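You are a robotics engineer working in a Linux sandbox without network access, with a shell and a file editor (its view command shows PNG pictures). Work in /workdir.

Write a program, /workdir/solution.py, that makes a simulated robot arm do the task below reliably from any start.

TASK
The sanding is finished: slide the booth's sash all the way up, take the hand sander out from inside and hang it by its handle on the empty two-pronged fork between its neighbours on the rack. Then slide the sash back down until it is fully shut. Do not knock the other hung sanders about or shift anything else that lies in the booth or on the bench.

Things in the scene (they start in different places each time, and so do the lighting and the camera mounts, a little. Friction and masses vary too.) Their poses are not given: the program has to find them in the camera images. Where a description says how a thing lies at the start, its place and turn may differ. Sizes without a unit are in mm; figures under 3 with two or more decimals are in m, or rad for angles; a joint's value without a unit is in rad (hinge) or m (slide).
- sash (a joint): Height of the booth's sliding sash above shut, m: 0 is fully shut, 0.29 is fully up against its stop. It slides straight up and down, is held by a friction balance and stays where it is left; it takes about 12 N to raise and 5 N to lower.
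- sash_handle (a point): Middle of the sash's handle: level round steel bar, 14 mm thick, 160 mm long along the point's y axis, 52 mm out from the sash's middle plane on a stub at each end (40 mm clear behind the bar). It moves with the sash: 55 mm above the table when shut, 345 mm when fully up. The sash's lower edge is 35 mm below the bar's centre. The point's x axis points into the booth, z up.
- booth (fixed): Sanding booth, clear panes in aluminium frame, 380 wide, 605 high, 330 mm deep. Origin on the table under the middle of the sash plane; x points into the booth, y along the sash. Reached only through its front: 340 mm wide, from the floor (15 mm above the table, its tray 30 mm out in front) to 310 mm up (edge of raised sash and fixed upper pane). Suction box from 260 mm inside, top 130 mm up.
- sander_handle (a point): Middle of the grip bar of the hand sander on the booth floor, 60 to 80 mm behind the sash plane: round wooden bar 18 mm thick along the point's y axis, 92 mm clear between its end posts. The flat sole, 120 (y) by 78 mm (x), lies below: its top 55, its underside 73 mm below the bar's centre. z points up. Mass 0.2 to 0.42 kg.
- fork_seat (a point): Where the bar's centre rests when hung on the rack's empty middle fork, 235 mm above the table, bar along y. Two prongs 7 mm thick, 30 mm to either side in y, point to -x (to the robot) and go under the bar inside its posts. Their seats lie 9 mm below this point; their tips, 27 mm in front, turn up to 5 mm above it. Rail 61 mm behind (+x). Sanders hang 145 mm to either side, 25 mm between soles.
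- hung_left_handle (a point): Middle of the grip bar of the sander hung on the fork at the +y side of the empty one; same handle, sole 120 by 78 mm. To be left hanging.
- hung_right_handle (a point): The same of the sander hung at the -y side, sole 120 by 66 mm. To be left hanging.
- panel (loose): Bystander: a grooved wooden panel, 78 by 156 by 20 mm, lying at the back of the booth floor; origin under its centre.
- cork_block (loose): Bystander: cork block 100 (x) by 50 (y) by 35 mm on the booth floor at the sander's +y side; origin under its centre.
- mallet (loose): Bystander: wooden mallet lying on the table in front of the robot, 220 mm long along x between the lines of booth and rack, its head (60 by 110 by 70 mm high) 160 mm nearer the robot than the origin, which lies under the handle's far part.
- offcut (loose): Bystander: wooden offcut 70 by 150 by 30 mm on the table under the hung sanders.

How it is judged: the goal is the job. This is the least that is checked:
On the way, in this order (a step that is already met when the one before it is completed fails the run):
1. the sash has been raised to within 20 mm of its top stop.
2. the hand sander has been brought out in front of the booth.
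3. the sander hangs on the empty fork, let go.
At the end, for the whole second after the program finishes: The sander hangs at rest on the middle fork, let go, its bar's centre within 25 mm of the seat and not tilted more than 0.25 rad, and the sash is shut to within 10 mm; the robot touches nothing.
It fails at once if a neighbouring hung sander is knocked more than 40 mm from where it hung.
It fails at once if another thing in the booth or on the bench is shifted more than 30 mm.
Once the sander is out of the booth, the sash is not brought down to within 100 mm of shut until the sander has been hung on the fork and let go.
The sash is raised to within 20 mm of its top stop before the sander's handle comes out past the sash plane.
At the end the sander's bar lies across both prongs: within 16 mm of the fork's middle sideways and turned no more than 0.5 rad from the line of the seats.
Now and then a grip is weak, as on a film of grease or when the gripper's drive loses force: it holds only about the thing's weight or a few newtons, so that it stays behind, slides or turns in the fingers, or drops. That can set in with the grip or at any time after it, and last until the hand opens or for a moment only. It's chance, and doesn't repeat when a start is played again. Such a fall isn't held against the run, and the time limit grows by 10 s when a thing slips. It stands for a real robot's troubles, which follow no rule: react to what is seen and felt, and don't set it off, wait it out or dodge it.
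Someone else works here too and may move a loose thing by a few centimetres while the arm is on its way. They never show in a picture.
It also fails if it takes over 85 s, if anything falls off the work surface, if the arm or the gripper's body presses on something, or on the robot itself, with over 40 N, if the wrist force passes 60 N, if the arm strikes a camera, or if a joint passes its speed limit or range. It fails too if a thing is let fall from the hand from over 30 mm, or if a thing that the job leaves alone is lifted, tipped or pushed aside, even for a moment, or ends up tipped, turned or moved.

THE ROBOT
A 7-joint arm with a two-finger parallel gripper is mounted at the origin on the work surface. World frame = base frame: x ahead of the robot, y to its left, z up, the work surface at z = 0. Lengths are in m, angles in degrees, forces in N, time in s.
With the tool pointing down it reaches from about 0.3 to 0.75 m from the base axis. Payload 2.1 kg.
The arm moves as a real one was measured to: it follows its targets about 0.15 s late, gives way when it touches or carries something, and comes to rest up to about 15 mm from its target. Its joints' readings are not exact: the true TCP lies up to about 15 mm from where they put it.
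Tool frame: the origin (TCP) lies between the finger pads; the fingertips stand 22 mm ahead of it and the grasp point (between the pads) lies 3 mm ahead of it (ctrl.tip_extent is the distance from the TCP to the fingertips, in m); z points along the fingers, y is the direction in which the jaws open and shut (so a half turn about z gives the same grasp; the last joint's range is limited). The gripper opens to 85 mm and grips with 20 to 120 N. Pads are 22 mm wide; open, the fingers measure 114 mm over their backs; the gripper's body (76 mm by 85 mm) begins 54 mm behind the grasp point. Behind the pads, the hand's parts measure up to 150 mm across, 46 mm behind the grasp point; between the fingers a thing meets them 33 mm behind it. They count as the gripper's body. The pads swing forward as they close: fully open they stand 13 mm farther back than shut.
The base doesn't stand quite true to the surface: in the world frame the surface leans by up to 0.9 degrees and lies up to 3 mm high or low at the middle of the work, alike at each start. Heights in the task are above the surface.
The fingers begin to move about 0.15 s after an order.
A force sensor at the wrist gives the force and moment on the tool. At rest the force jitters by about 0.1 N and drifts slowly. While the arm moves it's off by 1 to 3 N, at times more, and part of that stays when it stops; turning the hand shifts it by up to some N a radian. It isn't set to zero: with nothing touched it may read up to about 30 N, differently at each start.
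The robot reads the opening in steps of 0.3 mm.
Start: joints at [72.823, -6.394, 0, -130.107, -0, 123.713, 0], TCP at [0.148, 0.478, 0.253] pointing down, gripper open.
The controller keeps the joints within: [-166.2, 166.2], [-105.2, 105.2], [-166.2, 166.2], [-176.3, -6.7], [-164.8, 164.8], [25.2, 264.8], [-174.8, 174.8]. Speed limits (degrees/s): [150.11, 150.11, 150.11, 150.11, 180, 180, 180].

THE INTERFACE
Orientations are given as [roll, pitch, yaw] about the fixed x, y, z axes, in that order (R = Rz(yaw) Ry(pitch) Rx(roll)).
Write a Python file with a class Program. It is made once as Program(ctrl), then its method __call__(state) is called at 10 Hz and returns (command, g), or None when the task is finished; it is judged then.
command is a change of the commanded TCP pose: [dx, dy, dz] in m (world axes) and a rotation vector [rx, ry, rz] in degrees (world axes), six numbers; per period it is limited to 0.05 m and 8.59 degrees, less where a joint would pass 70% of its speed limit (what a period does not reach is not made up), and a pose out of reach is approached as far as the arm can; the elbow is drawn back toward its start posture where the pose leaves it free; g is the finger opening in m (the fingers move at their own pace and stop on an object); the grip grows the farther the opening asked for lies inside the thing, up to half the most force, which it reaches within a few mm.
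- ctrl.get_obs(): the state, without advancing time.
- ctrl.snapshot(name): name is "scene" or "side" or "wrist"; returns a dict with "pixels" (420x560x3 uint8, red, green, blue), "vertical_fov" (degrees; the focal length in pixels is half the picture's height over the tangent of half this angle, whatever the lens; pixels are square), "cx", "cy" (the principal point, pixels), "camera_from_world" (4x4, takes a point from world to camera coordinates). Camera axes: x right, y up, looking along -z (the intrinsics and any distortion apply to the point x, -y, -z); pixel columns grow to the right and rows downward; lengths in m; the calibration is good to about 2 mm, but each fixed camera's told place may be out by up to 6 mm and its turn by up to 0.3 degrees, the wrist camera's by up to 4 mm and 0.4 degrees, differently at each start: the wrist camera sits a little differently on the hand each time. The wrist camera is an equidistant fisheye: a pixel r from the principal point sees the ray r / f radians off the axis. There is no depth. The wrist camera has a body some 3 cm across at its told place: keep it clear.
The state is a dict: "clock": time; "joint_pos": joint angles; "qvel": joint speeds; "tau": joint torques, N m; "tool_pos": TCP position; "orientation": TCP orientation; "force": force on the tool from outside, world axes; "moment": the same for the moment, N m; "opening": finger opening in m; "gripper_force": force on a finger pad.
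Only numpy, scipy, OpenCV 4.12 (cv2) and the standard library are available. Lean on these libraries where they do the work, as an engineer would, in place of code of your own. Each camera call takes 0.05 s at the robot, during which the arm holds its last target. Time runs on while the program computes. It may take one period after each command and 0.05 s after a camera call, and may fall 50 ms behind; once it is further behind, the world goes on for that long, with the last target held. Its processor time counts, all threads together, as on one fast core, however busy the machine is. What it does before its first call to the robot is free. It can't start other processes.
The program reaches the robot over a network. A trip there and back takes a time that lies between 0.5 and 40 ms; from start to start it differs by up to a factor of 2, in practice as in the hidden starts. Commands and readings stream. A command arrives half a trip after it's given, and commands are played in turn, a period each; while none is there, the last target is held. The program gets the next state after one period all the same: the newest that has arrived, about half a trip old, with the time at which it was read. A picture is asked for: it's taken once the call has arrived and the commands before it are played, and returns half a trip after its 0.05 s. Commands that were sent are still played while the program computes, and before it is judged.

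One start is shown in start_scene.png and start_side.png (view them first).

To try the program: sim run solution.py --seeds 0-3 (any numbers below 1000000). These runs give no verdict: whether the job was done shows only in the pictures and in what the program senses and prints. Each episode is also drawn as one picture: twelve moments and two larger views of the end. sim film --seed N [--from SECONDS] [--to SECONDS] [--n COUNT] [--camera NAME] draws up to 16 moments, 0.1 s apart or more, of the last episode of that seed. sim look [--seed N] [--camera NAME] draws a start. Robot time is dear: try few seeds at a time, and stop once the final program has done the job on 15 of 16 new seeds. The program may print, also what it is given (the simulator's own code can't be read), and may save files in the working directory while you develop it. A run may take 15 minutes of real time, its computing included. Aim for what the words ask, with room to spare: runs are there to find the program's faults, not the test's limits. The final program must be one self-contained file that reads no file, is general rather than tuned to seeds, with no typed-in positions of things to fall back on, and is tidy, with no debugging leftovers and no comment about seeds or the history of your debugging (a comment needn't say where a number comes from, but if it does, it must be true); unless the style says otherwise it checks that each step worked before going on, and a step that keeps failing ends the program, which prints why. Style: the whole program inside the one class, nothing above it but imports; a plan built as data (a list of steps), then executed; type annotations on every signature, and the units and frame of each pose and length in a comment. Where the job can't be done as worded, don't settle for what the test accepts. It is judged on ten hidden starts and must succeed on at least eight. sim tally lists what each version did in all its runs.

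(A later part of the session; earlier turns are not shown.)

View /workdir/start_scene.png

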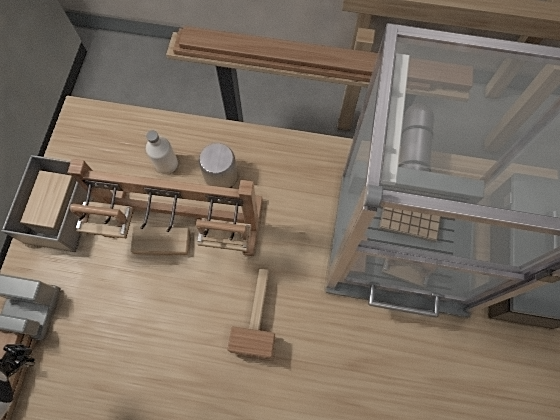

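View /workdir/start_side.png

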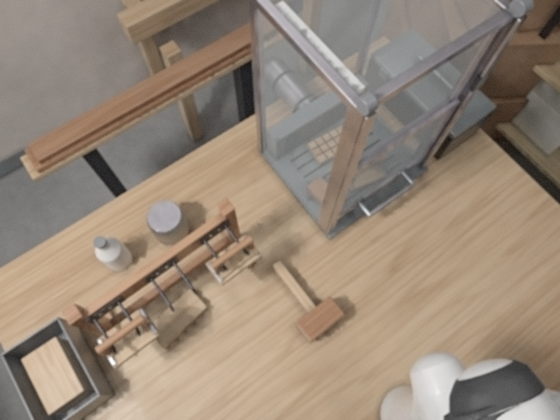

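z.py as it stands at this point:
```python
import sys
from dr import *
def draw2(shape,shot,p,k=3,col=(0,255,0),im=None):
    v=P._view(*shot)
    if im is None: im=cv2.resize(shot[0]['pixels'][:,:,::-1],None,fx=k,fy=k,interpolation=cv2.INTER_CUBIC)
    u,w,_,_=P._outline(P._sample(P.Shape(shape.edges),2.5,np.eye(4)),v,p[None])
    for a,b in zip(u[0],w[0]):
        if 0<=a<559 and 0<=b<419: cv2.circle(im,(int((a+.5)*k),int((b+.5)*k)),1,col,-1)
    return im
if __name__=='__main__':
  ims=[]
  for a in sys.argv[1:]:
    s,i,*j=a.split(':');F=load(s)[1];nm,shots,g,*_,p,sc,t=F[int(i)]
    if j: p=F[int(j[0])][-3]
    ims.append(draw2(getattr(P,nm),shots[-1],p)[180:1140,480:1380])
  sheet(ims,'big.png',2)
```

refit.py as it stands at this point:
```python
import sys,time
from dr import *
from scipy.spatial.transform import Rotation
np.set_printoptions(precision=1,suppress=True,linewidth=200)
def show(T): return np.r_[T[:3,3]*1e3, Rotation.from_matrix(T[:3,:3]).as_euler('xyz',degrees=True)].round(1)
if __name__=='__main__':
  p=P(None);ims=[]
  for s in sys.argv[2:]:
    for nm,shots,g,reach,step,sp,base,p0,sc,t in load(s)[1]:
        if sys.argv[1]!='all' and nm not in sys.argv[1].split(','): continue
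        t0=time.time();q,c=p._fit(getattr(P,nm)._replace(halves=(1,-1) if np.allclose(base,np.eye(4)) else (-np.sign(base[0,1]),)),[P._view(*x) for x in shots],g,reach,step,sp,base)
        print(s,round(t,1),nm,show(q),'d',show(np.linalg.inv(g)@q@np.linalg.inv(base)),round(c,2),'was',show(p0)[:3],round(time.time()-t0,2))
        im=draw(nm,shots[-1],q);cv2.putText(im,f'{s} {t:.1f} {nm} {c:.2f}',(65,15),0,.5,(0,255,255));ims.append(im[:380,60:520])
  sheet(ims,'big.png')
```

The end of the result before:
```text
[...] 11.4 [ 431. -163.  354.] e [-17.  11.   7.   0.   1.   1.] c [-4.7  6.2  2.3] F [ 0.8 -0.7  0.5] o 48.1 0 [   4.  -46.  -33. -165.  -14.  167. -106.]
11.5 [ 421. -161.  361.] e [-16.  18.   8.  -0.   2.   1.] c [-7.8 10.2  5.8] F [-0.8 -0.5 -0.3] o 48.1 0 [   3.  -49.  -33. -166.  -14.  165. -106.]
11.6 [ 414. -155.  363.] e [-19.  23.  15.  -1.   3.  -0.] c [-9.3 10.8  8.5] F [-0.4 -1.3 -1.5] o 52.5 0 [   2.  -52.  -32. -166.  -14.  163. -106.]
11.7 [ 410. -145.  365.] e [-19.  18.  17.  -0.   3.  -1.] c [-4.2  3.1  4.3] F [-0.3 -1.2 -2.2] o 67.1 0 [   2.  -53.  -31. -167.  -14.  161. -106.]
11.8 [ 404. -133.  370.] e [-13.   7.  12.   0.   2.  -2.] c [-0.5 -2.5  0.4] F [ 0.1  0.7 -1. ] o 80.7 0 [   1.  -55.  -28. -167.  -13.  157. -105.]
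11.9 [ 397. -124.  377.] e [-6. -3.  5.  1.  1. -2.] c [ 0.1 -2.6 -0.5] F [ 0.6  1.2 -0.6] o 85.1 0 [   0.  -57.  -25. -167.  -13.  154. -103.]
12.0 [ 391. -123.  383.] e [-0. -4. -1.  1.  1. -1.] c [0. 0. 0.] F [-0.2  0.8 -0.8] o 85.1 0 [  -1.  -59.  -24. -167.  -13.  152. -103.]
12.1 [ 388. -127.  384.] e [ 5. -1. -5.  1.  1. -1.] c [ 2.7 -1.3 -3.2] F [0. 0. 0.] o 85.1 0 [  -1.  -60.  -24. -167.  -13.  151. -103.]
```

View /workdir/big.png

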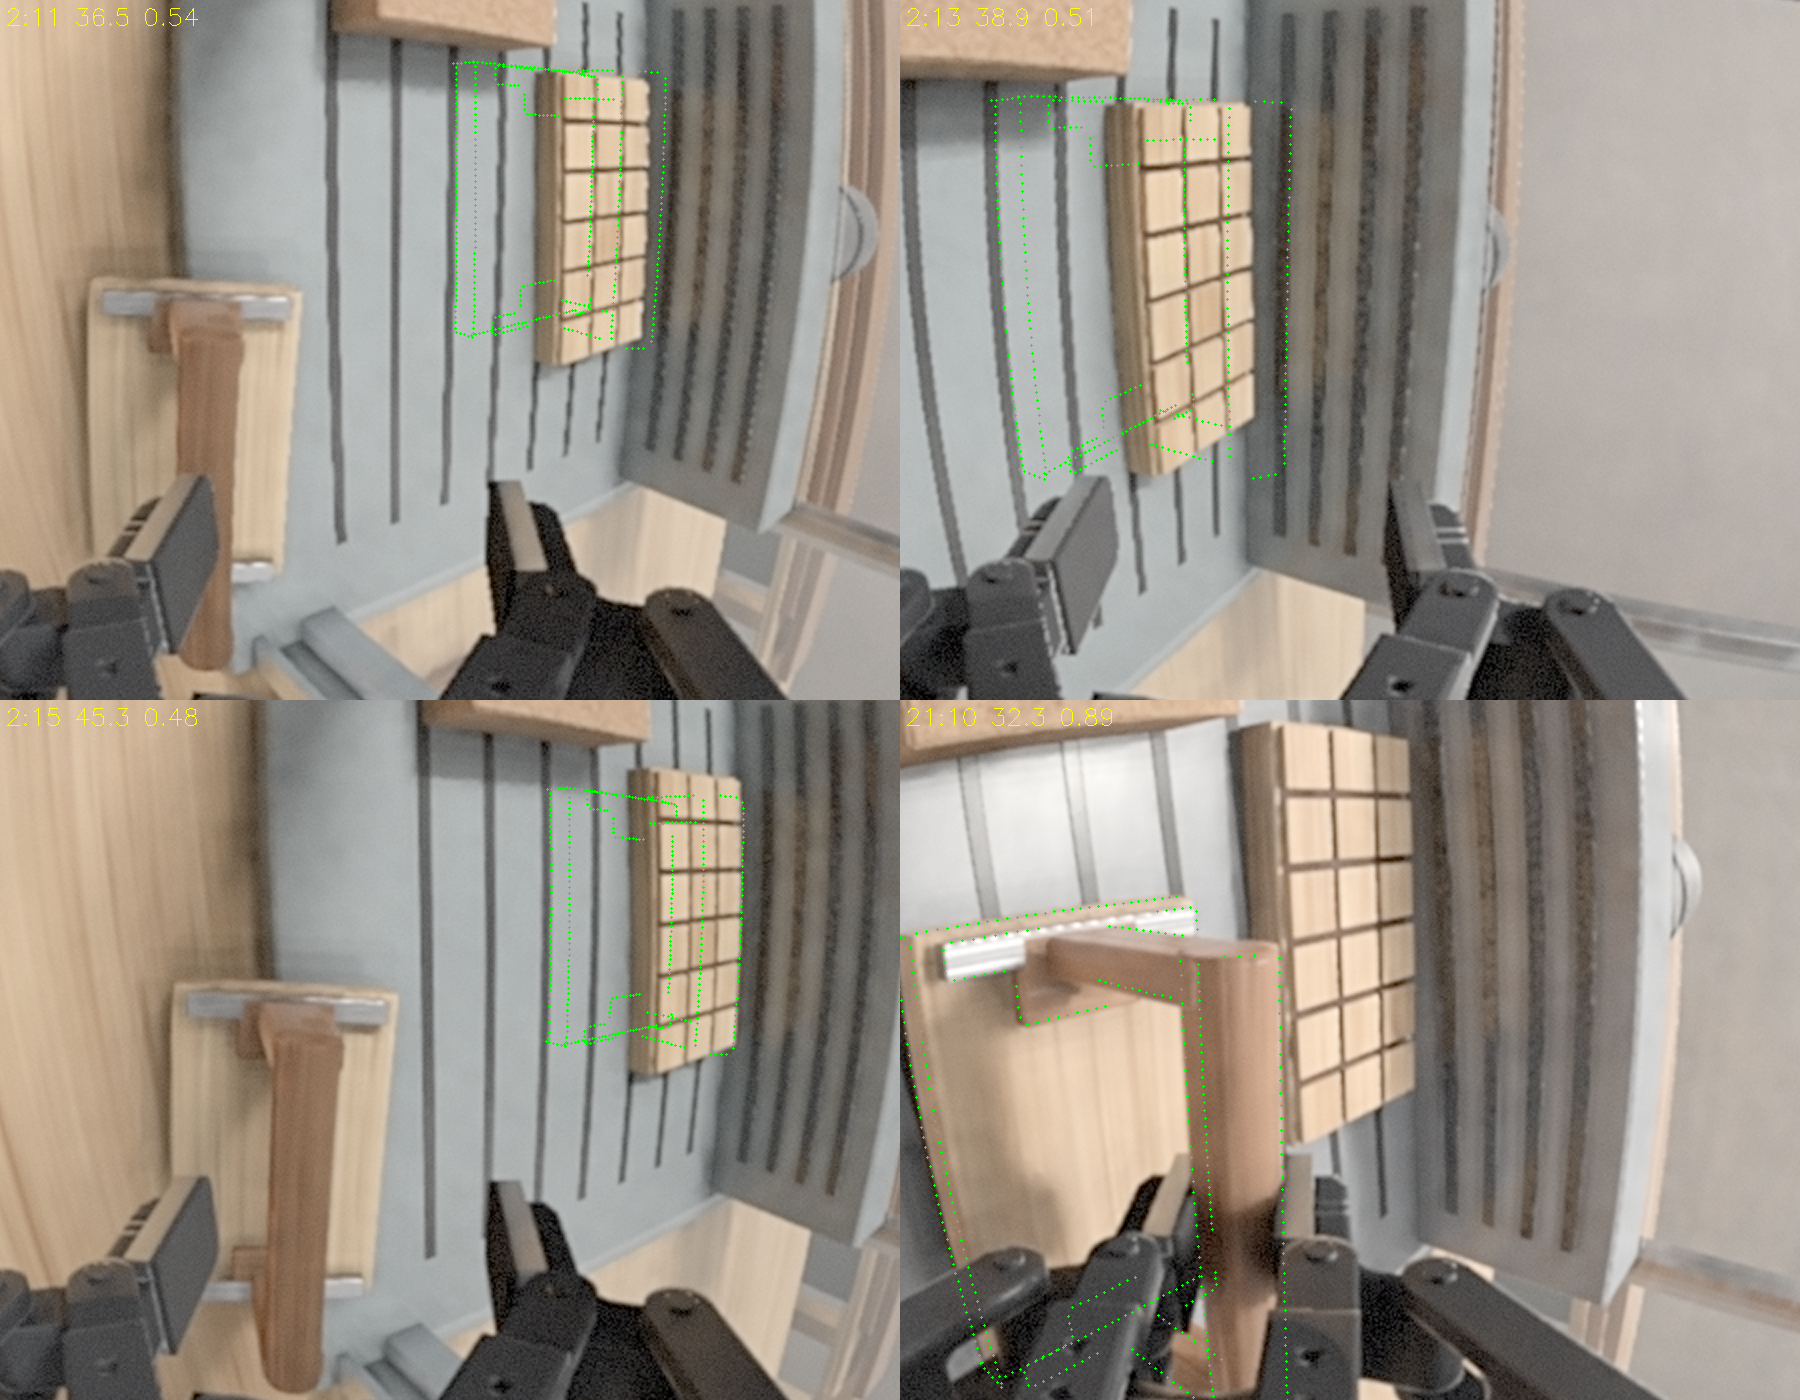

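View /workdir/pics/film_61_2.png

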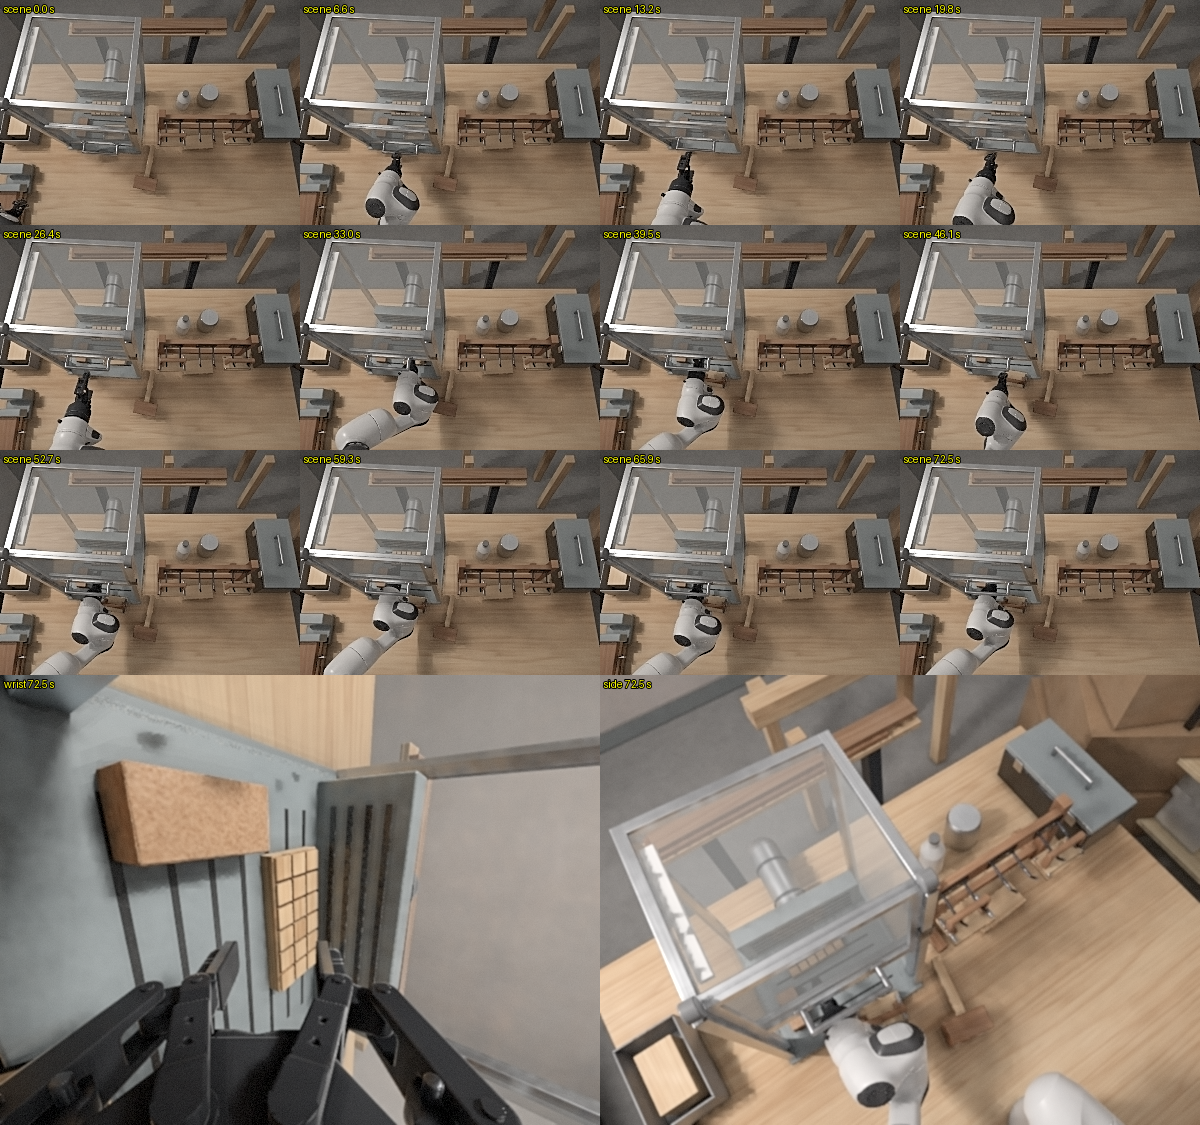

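```bash
cd /workdir && export OMP_NUM_THREADS=1; cat dr.py; cat > q1.py <<'E'
from z import *
L,F=load('2')
p=P.__new__(P)
def show(T): return np.r_[T[:3,3]*1e3, Rotation.from_matrix(T[:3,:3]).as_euler('xyz',degrees=True)].round(1)
for i in (11,15,19):
    nm,shots,g,reach,step,*_,pp,sc,t=F[i]
    v=[P._view(*shots[0])]
    print(i,show(g),reach,step,sc)
    for dx,r in ((0,112),(-.06,64),(-.08,48),(-.08,80)):
        f,s=p._fit(P.SANDER,v,g@P._pose(dx,0,0),(r,112,20,2,2,90),(8,8,15,9,9,9))
        f2,s2=p._fit(P.SANDER,v,f,(24, 16, 16, 18, 27, 12), (8, 8, 8, 9, 9, 12))
        print('  ',dx,r,show(f),round(s,2),show(f2),round(s2,2))
E
python q1.py
```

```text
import sys,pickle,cv2,numpy as np
from solution import Program as P
def load(s):
    f=open(f'd/r{int(s):03d}.pkl' if str(s).isdigit() else s,'rb');L=[]
    try:
        while 1:L.append(pickle.load(f))
    except Exception: pass
    if len(L)==1: return L[0]
    return [x for k,x in L if k=='log'],[x for k,x in L if k=='fit']
def draw(nm,shot,p,k=1):
    v=P._view(*shot);im=cv2.resize(shot[0]['pixels'][:,:,::-1],None,fx=k,fy=k,interpolation=cv2.INTER_CUBIC)
    u,w,_,_=P._outline(P._sample(P.Shape(getattr(P,nm).edges),3 if v.fisheye else 8,np.eye(4)),v,p[None])
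    for a,b in zip(u[0],w[0]):
        if 0<=a<559 and 0<=b<419: im[int((b+.5)*k),int((a+.5)*k)]=(0,255,0)
    return im
def sheet(ims,f,n=4):
    ims=ims+[ims[0]*0]*(-len(ims)%n);cv2.imwrite(f,np.vstack([np.hstack(ims[i:i+n]) for i in range(0,len(ims),n)]))
if __name__=='__main__':
  for s in sys.argv[1:]:
    log,fits=load(s);ims=[]
    for nm,shots,g,*_,p,sc,t in fits[3:]:
        im=draw(nm,shots[-1],p);cv2.putText(im,f'{t:.1f} {nm} {sc:.2f}',(5,15),0,.5,(0,255,255));ims.append(im[:380,60:520])
    sheet(ims,f'f{s}.png')
Traceback (most recent call last):
  File "/workdir/q1.py", line 8, in <module>
    print(i,show(g),reach,step,sc)
            ~~~~^^^
  File "/workdir/q1.py", line 4, in show
    def show(T): return np.r_[T[:3,3]*1e3, Rotation.from_matrix(T[:3,:3]).as_euler('xyz',degrees=True)].round(1)
                                           ^^^^^^^^
NameError: name 'Rotation' is not defined
```

```bash
cd /workdir && export OMP_NUM_THREADS=1; sed -i '1a from scipy.spatial.transform import Rotation\nnp.set_printoptions(suppress=True,linewidth=200)' q1.py; python q1.py; cat ev.py
```

```text
11 [529.9 212.1  85.    0.    0.   -2.6] [112 112  20   2   2  90] [ 8  8 15  9  9  9] 0.5446018576622009
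   0 112 [587.3 238.  109.7   0.5  -0.7  -1.1] 0.54 [590.3 236.4 101.2   1.1  -5.6   1. ] 0.55
   -0.06 64 [537.9 249.6  93.9  -0.3  -0.6  -2.9] 0.5 [537.8 249.9  94.2  -0.7  -0.7  -3.1] 0.5
   -0.08 48 [418.  166.4 102.1   0.4  -2.1 -10. ] 0.5 [419.9 164.9  97.6   0.2  -3.1 -10.3] 0.51
   -0.08 80 [535.4 249.4  96.6  -0.5  -1.7  -2.8] 0.47 [537.8 249.9  94.1  -0.8  -0.7  -3.1] 0.5
15 [529.9 212.1  85.    0.    0.   -2.6] [112 112  20   2   2  90] [ 8  8 15  9  9  9] 0.4836016595363617
   0 112 [610.6 228.1  84.1  -1.1   0.4  -3.4] 0.48 [594.6 235.9  93.7   2.2  -8.5   3.1] 0.52
   -0.06 64 [424.5 163.2  85.4   1.    1.   -8.7] 0.45 [406.2 165.7  87.1   0.5 -17.8 -10.4] 0.62
   -0.08 48 [423.7 164.4  87.9   0.6  -1.5  -6.9] 0.48 [406.2 165.5  87.1   0.6 -17.8 -10.3] 0.61
   -0.08 80 [423.6 163.8  89.    1.2  -3.   -7.7] 0.5 [416.6 162.8  96.2   6.1  -5.8  -7. ] 0.54
19 [529.9 212.1  85.    0.    0.   -2.6] [112 112  20   2   2  90] [ 8  8 15  9  9  9] 0.5811284780502319
   0 112 [587.5 237.9 106.9   0.6  -1.6  -1.6] 0.58 [587.  237.  107.1   1.4  -2.1  -0.5] 0.58
   -0.06 64 [538.3 248.9  94.5  -0.1   0.6  -2.7] 0.46 [562.3 235.1 111.1 -11.1 -24.8  -7.9] 0.53
   -0.08 48 [423.9 164.9  86.9  -0.3  -1.3  -7.2] 0.46 [406.2 165.8  87.1   0.1 -17.9 -10.4] 0.62
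   -0.08 80 [424.1 165.1  87.2  -0.3  -1.5  -6.7] 0.47 [406.2 165.8  87.2   0.2 -17.8 -10.4] 0.62
import pickle,sys
from z import *
from refit import show
p=P(None);D=pickle.load(open('truth.pkl','rb'));rng=np.random.default_rng(1)
for i,(fn,shot,q,held,h,base) in enumerate(D):
    V=[P._view(*shot)];S=P.SANDER._replace(halves=h);out=[]
    if held:
        g0=q@np.linalg.inv(base)
        for o in [(0,0,0,0,0,0),(0,0,0,15,0,0),(0,0,0,-30,0,0),(0,0,-14,0,0,0),(12,0,-5,-5,8,0)]:
            g=p._shifted(g0,np.array(o,float))[0]
            r,c=p._fit(S,V,g,(36,1.5,24,48,18,.7),(4,9,4,6,6,9),4,base,float(sys.argv[1]));e=show(np.linalg.inv(g0)@r@np.linalg.inv(base));out.append(f'{e[0]:3.0f}{e[2]:4.0f}{e[3]:4.0f}{e[4]:3.0f} {c:.2f}')
    else:
        g=p._level(q)@P._pose(*rng.uniform(-.03,.03,2),rng.uniform(-.004,.004),0,0,rng.uniform(-10,10))
        for reach,step in [((48,48,6,2,2,18),(6,6,6,9,9,6)),((112,112,20,2,2,90),(8,8,15,9,9,9))]:
            r,c=p._fit(S,V,g,reach,step);out.append(f'{show(np.linalg.inv(q)@r)} {c:.2f}')
        r,c=p._fit(S,V,g@P._pose(-.16,0,0),(90,90,20,2,2,90),(8,8,15,9,9,9));out.append(f'false {c:.2f}')
    print(i,'H' if held else ' ',' | '.join(out),flush=True)
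```

```bash
cd /workdir && export OMP_NUM_THREADS=1; cat > q2.py <<'E'
import pickle,sys,glob
from z import *
from refit import show
p=P(None);w=float(sys.argv[1])
S=P.SANDER._replace(tints=P.SANDER.tints+((0,0,0,0,50,0,0,w,0),))
def see(V,g,reach,step):
    f,s=p._fit(S,V,g,reach,step)
    f2,s2=p._fit(S,V,f,(24, 16, 16, 18, 27, 12), (8, 8, 8, 9, 9, 12))
    return f,s,f2,s2
seen=set()
for fn in sorted(glob.glob('d/v*/r*.pkl')+glob.glob('d/r0*.pkl')):
    try: L,F=load(fn)
    except Exception: continue
    for i,(nm,shots,g,reach,step,sp,base,pp,sc,t) in enumerate(F):
        if nm!='SANDER' or reach[0] not in (112,48) or not np.allclose(base,np.eye(4)): continue
        k=(fn,t)
        V=[P._view(*shots[0])]
        if (fn,sc) in seen: continue
        f,s,f2,s2=see(V,g,reach,step)
        far=p._fit(S,V,f@P._pose(.0,0,0)@P._pose(.13,0,0),(64,112,20,2,2,90),(8,8,15,9,9,9))[1] if reach[0]==112 else 0
        far2=p._fit(S,V,f@P._pose(-.13,0,0),(64,112,20,2,2,90),(8,8,15,9,9,9))[1] if reach[0]==112 else 0
        print(fn,i,reach[0],f'old {sc:.2f} new {s:.2f} tilt {s2:.2f} far {far:.2f} {far2:.2f}',show(np.linalg.inv(pp)@f),flush=True)
E
python q2.py 0.25; nproc
```

```text
d/r000.pkl 6 112 old 1.06 new 0.97 tilt 0.97 far 0.43 0.36 [-1.9 -0.2  1.3  1.   0.6  1.3]
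d/r000.pkl 7 48 old 1.04 new 0.89 tilt 0.89 far 0.00 0.00 [ 4.1 -1.1 -4.5  3.1  5.3  2.6]
d/r001.pkl 6 112 old 1.08 new 0.98 tilt 0.98 far 0.29 0.44 [-1.9  2.   0.9 -3.3  0.2 -4.1]
d/r001.pkl 7 48 old 0.80 new 0.78 tilt 0.78 far 0.00 0.00 [-7.4 -0.5  2.5 -0.9 -0.7 -1.2]
d/r002.pkl 8 112 old 0.87 new 1.03 tilt 1.02 far 0.38 0.28 [ 0.  -0.  -0.1  0.  -0.  -0. ]
d/r002.pkl 9 48 old 0.95 new 1.15 tilt 1.13 far 0.00 0.00 [-0.  -0.1  0.   0.1 -0.   0. ]
d/r002.pkl 11 112 old 0.54 new 0.54 tilt 0.53 far 0.30 0.41 [ 2.9 -0.1 -4.3  0.  -1.2 -1. ]
d/r002.pkl 13 48 old 0.51 new 0.43 tilt 0.45 far 0.00 0.00 [-50.2   7.4   1.2   0.   -4.    1.7]
d/r002.pkl 15 112 old 0.48 new 0.55 tilt 0.86 far 0.45 0.17 [-190.   -78.   -19.2    2.1   -1.8   -7.1]
d/r002.pkl 17 48 old 0.46 new 0.48 tilt 0.59 far 0.00 0.00 [ 0.3  0.  -0.1 -0.   0.2  0. ]
d/r002.pkl 19 112 old 0.58 new 0.54 tilt 0.86 far 0.49 0.18 [-169.2  -82.5  -35.8    0.1   -0.1   -9. ]
d/r002.pkl 21 48 old 0.51 new 0.46 tilt 0.56 far 0.00 0.00 [ 3.4 -0.1 -5.5 -0.  -1.7  0.7]
d/r002.pkl 23 112 old 0.48 new 0.54 tilt 0.85 far 0.48 0.19 [-189.9  -79.6  -19.8    0.5   -1.6   -8.5]
d/r002.pkl 25 48 old 0.46 new 0.45 tilt 0.59 far 0.00 0.00 [-31.1  -1.2  -2.8  -1.2   0.5  -0.3]
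d/r002.pkl 27 48 old 0.46 new 0.48 tilt 0.52 far 0.00 0.00 [-7.9  0.8  1.1 -0.5 -3.7  0.6]
d/r002.pkl 29 48 old 0.46 new 0.47 tilt 0.53 far 0.00 0.00 [31.7 -2.8  1.6  1.8 -1.   0.4]
d/r003.pkl 6 112 old 1.22 new 1.06 tilt 1.06 far 0.36 0.39 [-0.8 -0.1  0.7 -0.1  0.1 -0.5]
d/r003.pkl 7 48 old 1.08 new 0.97 tilt 0.97 far 0.00 0.00 [-0.2  0.1  0.1  0.2 -0.1  0.4]
d/r003.pkl 13 48 old 1.05 new 0.79 tilt 0.84 far 0.00 0.00 [-0.5  0.   0.4 -1.1  0.1 -1.6]
d/r004.pkl 6 112 old 0.83 new 0.92 tilt 0.92 far 0.35 0.34 [ 0.  0.  0. -0. -0. -0.]
d/r004.pkl 7 48 old 0.77 new 0.87 tilt 0.87 far 0.00 0.00 [ 0.1 -0.  -0.1  0.   0.   0. ]
d/r005.pkl 6 112 old 0.92 new 1.14 tilt 1.14 far 0.27 0.42 [ 0.1 -0.  -0.1  0.  -0.   0. ]
d/r005.pkl 7 48 old 0.90 new 1.12 tilt 1.13 far 0.00 0.00 [-0.1 -0.1  0.   0.1 -0.   0. ]
d/r005.pkl 9 112 old 0.63 new 0.78 tilt 0.85 far 0.51 0.20 [ 0.  -0.1 -0.   0.1 -0.   0.1]
d/r005.pkl 11 48 old 0.84 new 0.95 tilt 1.02 far 0.00 0.00 [ 0.4 -0.  -0.3  0.1  0.2 -0.1]
d/r006.pkl 6 112 old 0.87 new 1.02 tilt 1.02 far 0.34 0.28 [-0.5  0.1  0.4  0.1  0.   0.3]
d/r006.pkl 7 48 old 0.83 new 1.04 tilt 1.05 far 0.00 0.00 [-0. -0.  0. -0.  0. -0.]
d/r007.pkl 6 112 old 0.90 new 1.15 tilt 1.16 far 0.34 0.38 [ 0.9  0.5 -1.2 -0.3 -0.3 -0.2]
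d/r007.pkl 7 48 old 0.86 new 1.05 tilt 1.06 far 0.00 0.00 [ 0.  -0.  -0.1  0.1 -0.1  0.2]
d/r008.pkl 6 112 old 0.85 new 0.97 tilt 0.97 far 0.39 0.27 [-0.9  0.2  0.7  0.1 -0.   0.3]
d/r008.pkl 7 48 old 0.86 new 0.98 tilt 0.98 far 0.00 0.00 [ 0.  -0.1 -0.1  0.1  0.   0. ]
d/r009.pkl 6 112 old 0.89 new 1.02 tilt 1.01 far 0.31 0.32 [ 0.  0. -0. -0. -0. -0.]
d/r009.pkl 7 48 old 0.87 new 0.99 tilt 0.99 far 0.00 0.00 [ 0. -0. -0.  0. -0.  0.]
d/r010.pkl 6 112 old 0.72 new 0.91 tilt 0.91 far 0.43 0.34 [-0.7 -0.1  0.7 -0.5 -0.  -0.5]
d/r010.pkl 7 48 old 0.69 new 0.88 tilt 0.89 far 0.00 0.00 [-0.2  0.1  0.3 -0.1 -0.  -0.1]
d/r011.pkl 6 112 old 0.90 new 1.04 tilt 1.04 far 0.40 0.34 [-0.1 -0.1  0.   0.1 -0.   0.1]
d/r011.pkl 7 48 old 0.85 new 1.01 tilt 1.01 far 0.00 0.00 [ 0.   0.  -0.  -0.  -0.  -0.1]
d/r012.pkl 6 112 old 0.98 new 1.20 tilt 1.20 far 0.38 0.43 [ 0.1 -0.  -0.1  0.1 -0.   0.1]
d/r012.pkl 7 48 old 0.77 new 0.98 tilt 0.98 far 0.00 0.00 [ 0.1 -0.1 -0.  -0.1 -0.  -0.2]
d/r012.pkl 11 112 old 0.76 new 0.96 tilt 1.01 far 0.48 0.30 [-0.  0. -0. -0.  0. -0.]
d/r012.pkl 12 48 old 0.83 new 1.00 tilt 1.01 far 0.00 0.00 [-0.2 -0.   0.2 -0.1  0.1 -0. ]
d/r014.pkl 6 112 old 0.77 new 0.89 tilt 0.89 far 0.32 0.31 [ 0.1 -0.  -0.1 -0.1 -0.  -0.2]
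d/r014.pkl 7 48 old 0.62 new 0.78 tilt 0.78 far 0.00 0.00 [-0.   0.   0.  -0.1  0.  -0.1]
d/r014.pkl 12 112 old 0.64 new 0.78 tilt 0.78 far 0.50 0.13 [ 0.1 -0.1  0.   0.1  0.1  0.1]
d/r014.pkl 14 48 old 0.80 new 0.91 tilt 0.91 far 0.00 0.00 [ 0.2 -0.  -0.2  0.1  0.1  0.1]
d/r015.pkl 6 112 old 0.88 new 1.00 tilt 1.00 far 0.32 0.26 [-0.  -0.1 -0.   0.  -0.   0. ]
d/r015.pkl 7 48 old 0.83 new 0.96 tilt 0.96 far 0.00 0.00 [ 0.2 -0.1 -0.2  0.2  0.2  0.1]
d/r015.pkl 9 112 old 0.51 new 0.64 tilt 0.66 far 0.55 0.11 [ 0.2 -0.1  0.2  0.1  0.6 -0.6]
d/r015.pkl 11 48 old 0.63 new 0.69 tilt 0.79 far 0.00 0.00 [-0.1  0.2 -2.3  0.5 -0.2  0.1]
d/r015.pkl 15 112 old 0.63 new 0.78 tilt 0.77 far 0.60 0.18 [-0.1  0.   0.2 -0.   0.   0.1]
d/r015.pkl 17 48 old 0.71 new 0.88 tilt 0.91 far 0.00 0.00 [ 1.6 -0.  -1.7 -0.4  2.1 -0.5]
d/r015.pkl 18 112 old 0.63 new 0.79 tilt 0.79 far 0.65 0.18 [-0.2  0.1  0.4 -0.1 -0.1  0. ]
d/r015.pkl 20 48 old 0.71 new 0.88 tilt 0.92 far 0.00 0.00 [-3.5 -0.3  4.1  0.7 -2.3  0.3]
d/r016.pkl 6 112 old 0.90 new 1.11 tilt 1.11 far 0.32 0.39 [-0.  -0.   0.   0.   0.   0.1]
d/r016.pkl 7 48 old 0.88 new 1.09 tilt 1.10 far 0.00 0.00 [-0.  -0.1 -0.   0.1 -0.   0.1]
d/r016.pkl 9 112 old 0.64 new 0.87 tilt 0.87 far 0.31 0.35 [-0.2 -0.1  0.6  0.   0.  -0. ]
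d/r016.pkl 11 48 old 0.65 new 0.85 tilt 0.85 far 0.00 0.00 [ 0.   0.1 -0.1 -0.   0.   0. ]
d/r016.pkl 15 112 old 0.69 new 0.89 tilt 0.90 far 0.43 0.19 [ 0.2 -0.  -0.3  0.1  0.1  0. ]
d/r016.pkl 16 48 old 0.76 new 0.96 tilt 0.94 far 0.00 0.00 [ 0.1  0.  -0.  -0.1  0.  -0.1]
d/r017.pkl 6 112 old 0.84 new 0.97 tilt 0.97 far 0.30 0.22 [ 0.  0.  0. -0.  0. -0.]
d/r017.pkl 7 48 old 0.79 new 0.92 tilt 0.92 far 0.00 0.00 [-0.  -0.  -0.   0.1 -0.   0.1]
d/r018.pkl 6 112 old 0.90 new 1.05 tilt 1.05 far 0.26 0.37 [-0. -0.  0. -0. -0. -0.]
d/r018.pkl 7 48 old 0.86 new 1.02 tilt 1.02 far 0.00 0.00 [ 0.1  0.  -0.1  0.   0.   0. ]
d/r021.pkl 8 112 old 0.93 new 1.13 tilt 1.13 far 0.42 0.34 [ 0.1 -0.1 -0.1  0.   0.  -0. ]
d/r021.pkl 9 48 old 0.85 new 1.05 tilt 1.05 far 0.00 0.00 [-0.  0.  0.  0.  0.  0.]
d/r021.pkl 11 112 old 0.62 new 0.79 tilt 0.96 far 0.55 0.23 [-0.2 -0.  -0.7  0.1 -0.4  0.1]
d/r021.pkl 13 48 old 0.60 new 0.75 tilt 0.96 far 0.00 0.00 [ 0.  0. -0. -0.  0.  0.]
d/r022.pkl 6 112 old 0.93 new 1.09 tilt 1.09 far 0.22 0.40 [ 0.5 -0.2 -0.6  0.3 -0.2  0.2]
d/r022.pkl 7 48 old 0.92 new 1.09 tilt 1.09 far 0.00 0.00 [ 0.   0.1 -0.  -0.  -0.1 -0.1]
d/r023.pkl 6 112 old 0.88 new 1.01 tilt 1.01 far 0.34 0.28 [-0.1 -0.   0.  -0.  -0.1  0. ]
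d/r023.pkl 7 48 old 0.79 new 0.94 tilt 0.94 far 0.00 0.00 [-0.1  0.1  0.1 -0.1 -0.  -0.1]
d/v10/r005.pkl 6 112 old 0.92 new 1.14 tilt 1.14 far 0.27 0.42 [ 0.1 -0.  -0.1  0.  -0.   0. ]
d/v10/r005.pkl 7 48 old 0.90 new 1.12 tilt 1.13 far 0.00 0.00 [-0.1 -0.1  0.   0.1 -0.   0. ]
d/v10/r005.pkl 9 112 old 0.63 new 0.78 tilt 0.85 far 0.51 0.20 [ 0.  -0.1 -0.   0.1 -0.   0.1]
d/v10/r005.pkl 11 48 old 0.84 new 0.95 tilt 1.02 far 0.00 0.00 [ 0.4 -0.  -0.3  0.1  0.2 -0.1]
d/v10/r013.pkl 6 112 old 0.85 new 0.98 tilt 0.98 far 0.38 0.36 [-0.2 -0.   0.3 -0.1  0.  -0.3]
d/v10/r013.pkl 7 48 old 0.84 new 0.97 tilt 0.98 far 0.00 0.00 [-0.   0.  -0.   0.2 -0.   0.2]
d/v10/r015.pkl 6 112 old 0.88 new 1.00 tilt 1.00 far 0.31 0.27 [-0.  -0.1 -0.   0.1 -0.   0.1]
d/v10/r015.pkl 7 48 old 0.84 new 0.96 tilt 0.96 far 0.00 0.00 [-0.4 -0.   0.3  0.  -0.4  0. ]
d/v10/r015.pkl 10 112 old 0.66 new 0.81 tilt 0.81 far 0.48 0.13 [ 0. -0.  0.  0.  0. -0.]
d/v10/r015.pkl 11 48 old 0.73 new 0.88 tilt 0.88 far 0.00 0.00 [ 0.  -0.1 -0.1  0.  -0.   0. ]
d/v10/r016.pkl 6 112 old 0.91 new 1.12 tilt 1.12 far 0.25 0.39 [-0.  -0.   0.  -0.   0.1 -0. ]
d/v10/r016.pkl 7 48 old 0.84 new 1.05 tilt 1.07 far 0.00 0.00 [-0.  -0.   0.  -0.  -0.  -0.1]
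d/v10/r016.pkl 9 112 old 0.26 new 0.45 tilt 0.47 far 0.51 0.26 [-0.8 -5.   3.5 -0.9 -0.5 32.6]
d/v10/r016.pkl 11 112 old 0.24 new 0.31 tilt 0.40 far 0.19 0.46 [ 7.2 64.7 -9.2  0.7  0.3 88.4]
d/v10/r016.pkl 13 112 old 0.23 new 0.35 tilt 0.47 far 0.34 0.09 [-180.2   39.   -14.7    0.2   -0.2  -30.6]
d/v10/r016.pkl 15 112 old 0.25 new 0.45 tilt 0.48 far 0.53 0.26 [ -3.6 -32.   12.8  -0.   -0.8  32.7]
d/v10/r016.pkl 17 112 old 0.24 new 0.31 tilt 0.42 far 0.21 0.47 [ 7.8 64.3 -8.4  0.4  0.3 88.1]
d/v10/r016.pkl 19 112 old 0.24 new 0.35 tilt 0.44 far 0.38 0.27 [ 27.8 -12.5  13.2   0.   -0.4  59.3]
d/v10/r016.pkl 21 112 old 0.26 new 0.46 tilt 0.47 far 0.54 0.21 [ 2.6 -9.6 -0.2 -0.5 -0.6 31.9]
d/v10/r016.pkl 23 112 old 0.25 new 0.30 tilt 0.42 far 0.21 0.47 [ 7.3 64.3 -8.8  0.8  0.  88.4]
d/v10/r016.pkl 25 112 old 0.24 new 0.35 tilt 0.45 far 0.35 0.24 [ 29.3 -13.2   9.1  -0.2  -0.4  58.8]
d/v10/r016.pkl 27 112 old 0.25 new 0.44 tilt 0.46 far 0.49 0.25 [ -8.2 -28.3  24.2  -0.6   0.1  31. ]
d/v10/r016.pkl 29 112 old 0.24 new 0.31 tilt 0.41 far 0.18 0.46 [ 5.4 63.2 -6.3  0.8  0.2 89.3]
d/v10/r016.pkl 31 112 old 0.24 new 0.37 tilt 0.50 far 0.34 0.10 [-179.    44.7   -7.7   -0.     0.2  -32.4]
d/v5/r000.pkl 6 112 old 1.06 new 0.97 tilt 0.97 far 0.43 0.36 [-1.9 -0.2  1.3  1.   0.6  1.3]
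d/v5/r000.pkl 7 48 old 1.04 new 0.89 tilt 0.89 far 0.00 0.00 [ 4.1 -1.1 -4.5  3.1  5.3  2.6]
d/v5/r001.pkl 6 112 old 1.08 new 0.98 tilt 0.98 far 0.29 0.44 [-1.9  2.   0.9 -3.3  0.2 -4.1]
d/v5/r001.pkl 7 48 old 0.80 new 0.78 tilt 0.78 far 0.00 0.00 [-7.4 -0.5  2.5 -0.9 -0.7 -1.2]
d/v5/r003.pkl 6 112 old 1.03 new 1.07 tilt 1.07 far 0.35 0.38 [-3.7  0.6  2.2 -0.9  0.2 -1.3]
d/v5/r003.pkl 7 48 old 0.85 new 0.95 tilt 0.95 far 0.00 0.00 [-10.4   0.8  14.6  -2.7   4.8  -3.1]
d/v5/r003.pkl 9 112 old 1.04 new 1.04 tilt 1.04 far 0.39 0.37 [-4.1  0.4  2.2 -1.1 -0.1 -1.7]
d/v5/r003.pkl 10 48 old 0.84 new 0.94 tilt 0.94 far 0.00 0.00 [-4.3  2.2  4.6 -5.2  1.4 -6.5]
d/v5/r003.pkl 12 112 old 1.05 new 1.04 tilt 1.04 far 0.38 0.39 [-3.1  0.5  1.4 -1.6 -0.1 -1.8]
d/v5/r003.pkl 13 48 old 0.90 new 0.94 tilt 0.94 far 0.00 0.00 [-3.8 -0.3  7.2 -0.4  3.3 -0.3]
d/v5/r003.pkl 15 112 old 1.09 new 1.08 tilt 1.08 far 0.42 0.36 [-3.4 -0.   2.  -0.6  0.1 -0.6]
d/v5/r003.pkl 16 48 old 0.88 new 0.96 tilt 0.96 far 0.00 0.00 [-8.3 -0.5  9.3 -0.6  2.4 -0.4]
d/v5/r003.pkl 18 112 old 1.08 new 1.05 tilt 1.05 far 0.32 0.31 [-5.  -0.3  3.3 -0.6 -1.2 -1.1]
d/v5/r003.pkl 19 48 old 0.90 new 0.91 tilt 0.91 far 0.00 0.00 [-2.7 -0.3  1.5 -0.8 -0.4 -1.1]
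d/v5/r003.pkl 23 112 old 0.98 new 0.93 tilt 0.92 far 0.49 0.31 [-1.5  0.1  1.5 -1.3  1.2 -1.6]
d/v5/r003.pkl 24 48 old 0.86 new 0.77 tilt 0.79 far 0.00 0.00 [ 3.7 -0.1 -3.9 -0.7  6.  -0.2]
d/v6/r002.pkl 11 112 old 1.19 new 0.94 tilt 0.97 far 0.49 0.41 [ 0.1 -0.7 -0.3  0.3  0.1 -0. ]
d/v6/r002.pkl 13 48 old 1.25 new 0.99 tilt 0.99 far 0.00 0.00 [-0.2  0.1  0.2 -0.2  0.  -0.1]
d/v6/r002.pkl 14 112 old 1.37 new 1.12 tilt 1.11 far 0.41 0.35 [ 0.  -0.  -0.4 -0.4 -0.3 -0. ]
d/v6/r002.pkl 16 48 old 1.40 new 1.12 tilt 1.12 far 0.00 0.00 [ 0.1 -0.4 -0.2  0.1 -0.   0.2]
d/v6/r002.pkl 20 112 old 1.41 new 1.10 tilt 1.11 far 0.41 0.41 [-0.1  0.  -0.  -0.2 -0.  -0. ]
d/v6/r003.pkl 6 112 old 1.22 new 1.06 tilt 1.06 far 0.36 0.39 [-0.8 -0.1  0.7 -0.1  0.1 -0.5]
d/v6/r003.pkl 7 48 old 1.08 new 0.97 tilt 0.97 far 0.00 0.00 [-0.2  0.1  0.1  0.2 -0.1  0.4]
d/v6/r003.pkl 13 48 old 1.05 new 0.79 tilt 0.84 far 0.00 0.00 [-0.5  0.   0.4 -1.1  0.1 -1.6]
d/v6/r022.pkl 6 112 old 1.37 new 1.10 tilt 1.10 far 0.22 0.40 [ 0.   0.  -0.3 -0.3 -0.2 -0.7]
d/v6/r022.pkl 7 48 old 1.37 new 1.09 tilt 1.10 far 0.00 0.00 [ 0.2  0.  -0.2  0.  -0.1  0.1]
d/v6/r022.pkl 12 112 old 1.14 new 0.91 tilt 0.91 far 0.63 0.20 [-0.1  0.1  0.1 -0.2  0.2 -0.1]
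d/v6/r022.pkl 13 48 old 1.19 new 0.93 tilt 0.94 far 0.00 0.00 [ 0.1  0.2 -0.1 -0.3  0.  -0.1]
d/v7/r007.pkl 6 112 old 0.90 new 1.15 tilt 1.16 far 0.34 0.38 [ 0.9  0.5 -1.2 -0.3 -0.3 -0.2]
d/v7/r007.pkl 7 48 old 0.86 new 1.05 tilt 1.06 far 0.00 0.00 [ 0.  -0.  -0.1  0.1 -0.1  0.2]
d/v7/r008.pkl 6 112 old 0.85 new 0.97 tilt 0.97 far 0.39 0.27 [-0.9  0.2  0.7  0.1 -0.   0.3]
d/v7/r008.pkl 7 48 old 0.86 new 0.98 tilt 0.98 far 0.00 0.00 [ 0.  -0.1 -0.1  0.1  0.   0. ]
d/v7/r017.pkl 6 112 old 0.84 new 0.97 tilt 0.97 far 0.30 0.22 [ 0.  0.  0. -0.  0. -0.]
d/v7/r017.pkl 7 48 old 0.79 new 0.92 tilt 0.92 far 0.00 0.00 [-0.  -0.  -0.   0.1 -0.   0.1]
d/v7/r022.pkl 6 112 old 0.93 new 1.09 tilt 1.09 far 0.22 0.40 [ 0.5 -0.2 -0.6  0.3 -0.2  0.2]
d/v7/r022.pkl 7 48 old 0.92 new 1.09 tilt 1.09 far 0.00 0.00 [ 0.   0.1 -0.  -0.  -0.1 -0.1]
d/v8/r004.pkl 6 112 old 0.83 new 0.92 tilt 0.92 far 0.35 0.34 [ 0.  0.  0. -0. -0. -0.]
d/v8/r004.pkl 7 48 old 0.77 new 0.87 tilt 0.87 far 0.00 0.00 [ 0.1 -0.  -0.1  0.   0.   0. ]
d/v8/r005.pkl 6 112 old 0.90 new 1.12 tilt 1.12 far 0.27 0.41 [-0.   0.1 -0.  -0.1  0.  -0.1]
d/v8/r005.pkl 7 48 old 0.89 new 1.11 tilt 1.12 far 0.00 0.00 [-0.1  0.   0.1  0.  -0.   0. ]
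d/v8/r006.pkl 6 112 old 0.87 new 1.02 tilt 1.02 far 0.34 0.28 [-0.5  0.1  0.4  0.1  0.   0.3]
d/v8/r006.pkl 7 48 old 0.83 new 1.04 tilt 1.05 far 0.00 0.00 [-0. -0.  0. -0.  0. -0.]
d/v8/r009.pkl 6 112 old 0.89 new 1.02 tilt 1.01 far 0.31 0.32 [ 0.  0. -0. -0. -0. -0.]
d/v8/r009.pkl 7 48 old 0.87 new 0.99 tilt 0.99 far 0.00 0.00 [ 0. -0. -0.  0. -0.  0.]
d/v8/r010.pkl 6 112 old 0.72 new 0.91 tilt 0.91 far 0.43 0.34 [-0.7 -0.1  0.7 -0.5 -0.  -0.5]
d/v8/r010.pkl 7 48 old 0.69 new 0.88 tilt 0.89 far 0.00 0.00 [-0.2  0.1  0.3 -0.1 -0.  -0.1]
d/v8/r011.pkl 6 112 old 0.90 new 1.04 tilt 1.04 far 0.40 0.34 [-0.1 -0.1  0.   0.1 -0.   0.1]
d/v8/r011.pkl 7 48 old 0.85 new 1.01 tilt 1.01 far 0.00 0.00 [ 0.   0.  -0.  -0.  -0.  -0.1]
d/v9/r012.pkl 6 112 old 0.98 new 1.20 tilt 1.20 far 0.38 0.43 [ 0.1 -0.  -0.1  0.1 -0.   0.1]
d/v9/r012.pkl 7 48 old 0.77 new 0.98 tilt 0.98 far 0.00 0.00 [ 0.1 -0.1 -0.  -0.1 -0.  -0.2]
d/v9/r012.pkl 11 112 old 0.76 new 0.96 tilt 1.01 far 0.48 0.30 [-0.  0. -0. -0.  0. -0.]
d/v9/r012.pkl 12 48 old 0.83 new 1.00 tilt 1.01 far 0.00 0.00 [-0.2 -0.   0.2 -0.1  0.1 -0. ]
d/v9/r014.pkl 6 112 old 0.77 new 0.89 tilt 0.89 far 0.32 0.31 [ 0.1 -0.  -0.1 -0.1 -0.  -0.2]
d/v9/r014.pkl 7 48 old 0.62 new 0.78 tilt 0.78 far 0.00 0.00 [-0.   0.   0.  -0.1  0.  -0.1]
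d/v9/r014.pkl 12 112 old 0.64 new 0.78 tilt 0.78 far 0.50 0.13 [ 0.1 -0.1  0.   0.1  0.1  0.1]
d/v9/r014.pkl 14 48 old 0.80 new 0.91 tilt 0.91 far 0.00 0.00 [ 0.2 -0.  -0.2  0.1  0.1  0.1]
d/v9/r015.pkl 6 112 old 0.88 new 1.00 tilt 1.00 far 0.32 0.27 [ 0.1 -0.1 -0.1  0.  -0.   0. ]
d/v9/r015.pkl 7 48 old 0.83 new 0.96 tilt 0.96 far 0.00 0.00 [-0. -0.  0. -0.  0. -0.]
d/v9/r015.pkl 9 112 old 0.28 new 0.29 tilt 0.45 far 0.24 0.61 [-12.1 141.4   6.7   1.3   0.5  58. ]
d/v9/r015.pkl 11 112 old 0.67 new 0.83 tilt 0.83 far 0.42 0.20 [ 0.  -0.  -0.3 -0.   0.   0. ]
d/v9/r015.pkl 12 48 old 0.73 new 0.87 tilt 0.86 far 0.00 0.00 [-0.  -0.   0.1  0.  -0.1 -0. ]
d/v9/r015.pkl 14 112 old 0.60 new 0.75 tilt 0.75 far 0.53 0.36 [-0.4  0.1  0.9  0.2  0.2  0.4]
d/v9/r015.pkl 16 48 old 0.73 new 0.87 tilt 0.87 far 0.00 0.00 [-0. -0.  0.  0.  0. -0.]
d/v9/r016.pkl 6 112 old 0.92 new 1.13 tilt 1.13 far 0.36 0.39 [ 0.2  0.1 -0.1 -0.1  0.4 -0. ]
d/v9/r016.pkl 7 48 old 0.85 new 1.06 tilt 1.07 far 0.00 0.00 [ 0.1 -0.  -0.   0.   0.  -0. ]
d/v9/r016.pkl 9 112 old 0.76 new 0.98 tilt 0.98 far 0.38 0.40 [-0.  -0.   0.1 -0.   0.  -0. ]
d/v9/r016.pkl 10 48 old 0.64 new 0.84 tilt 0.83 far 0.00 0.00 [ 0.  0.  0. -0.  0. -0.]
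d/v9/r016.pkl 13 112 old 0.77 new 0.97 tilt 0.97 far 0.33 0.36 [-0.1  0.1  0.1 -0.  -0.  -0. ]
d/v9/r016.pkl 14 48 old 0.63 new 0.83 tilt 0.82 far 0.00 0.00 [ 0.1  0.  -0.3  0.1  0.1  0.1]
d/v9/r016.pkl 17 112 old 0.80 new 1.01 tilt 1.01 far 0.36 0.35 [-0.   0.1 -0.  -0.  -0.   0. ]
d/v9/r016.pkl 18 48 old 0.68 new 0.88 tilt 0.85 far 0.00 0.00 [ 0.1  0.  -0.2  0.   0.1 -0. ]
d/v9/r016.pkl 20 112 old 0.76 new 0.97 tilt 0.97 far 0.35 0.32 [ 0.1  0.  -0.1 -0.   0.   0. ]
d/v9/r016.pkl 21 48 old 0.66 new 0.86 tilt 0.87 far 0.00 0.00 [-0.2  0.1  0.6 -0.2 -0.1  0. ]
d/v9/r016.pkl 23 112 old 0.76 new 0.97 tilt 0.98 far 0.36 0.37 [ 0.  -0.   0.1  0.   0.   0. ]
d/v9/r016.pkl 24 48 old 0.67 new 0.88 tilt 0.88 far 0.00 0.00 [-0.  -0.   0.   0.  -0.1 -0. ]
1
```

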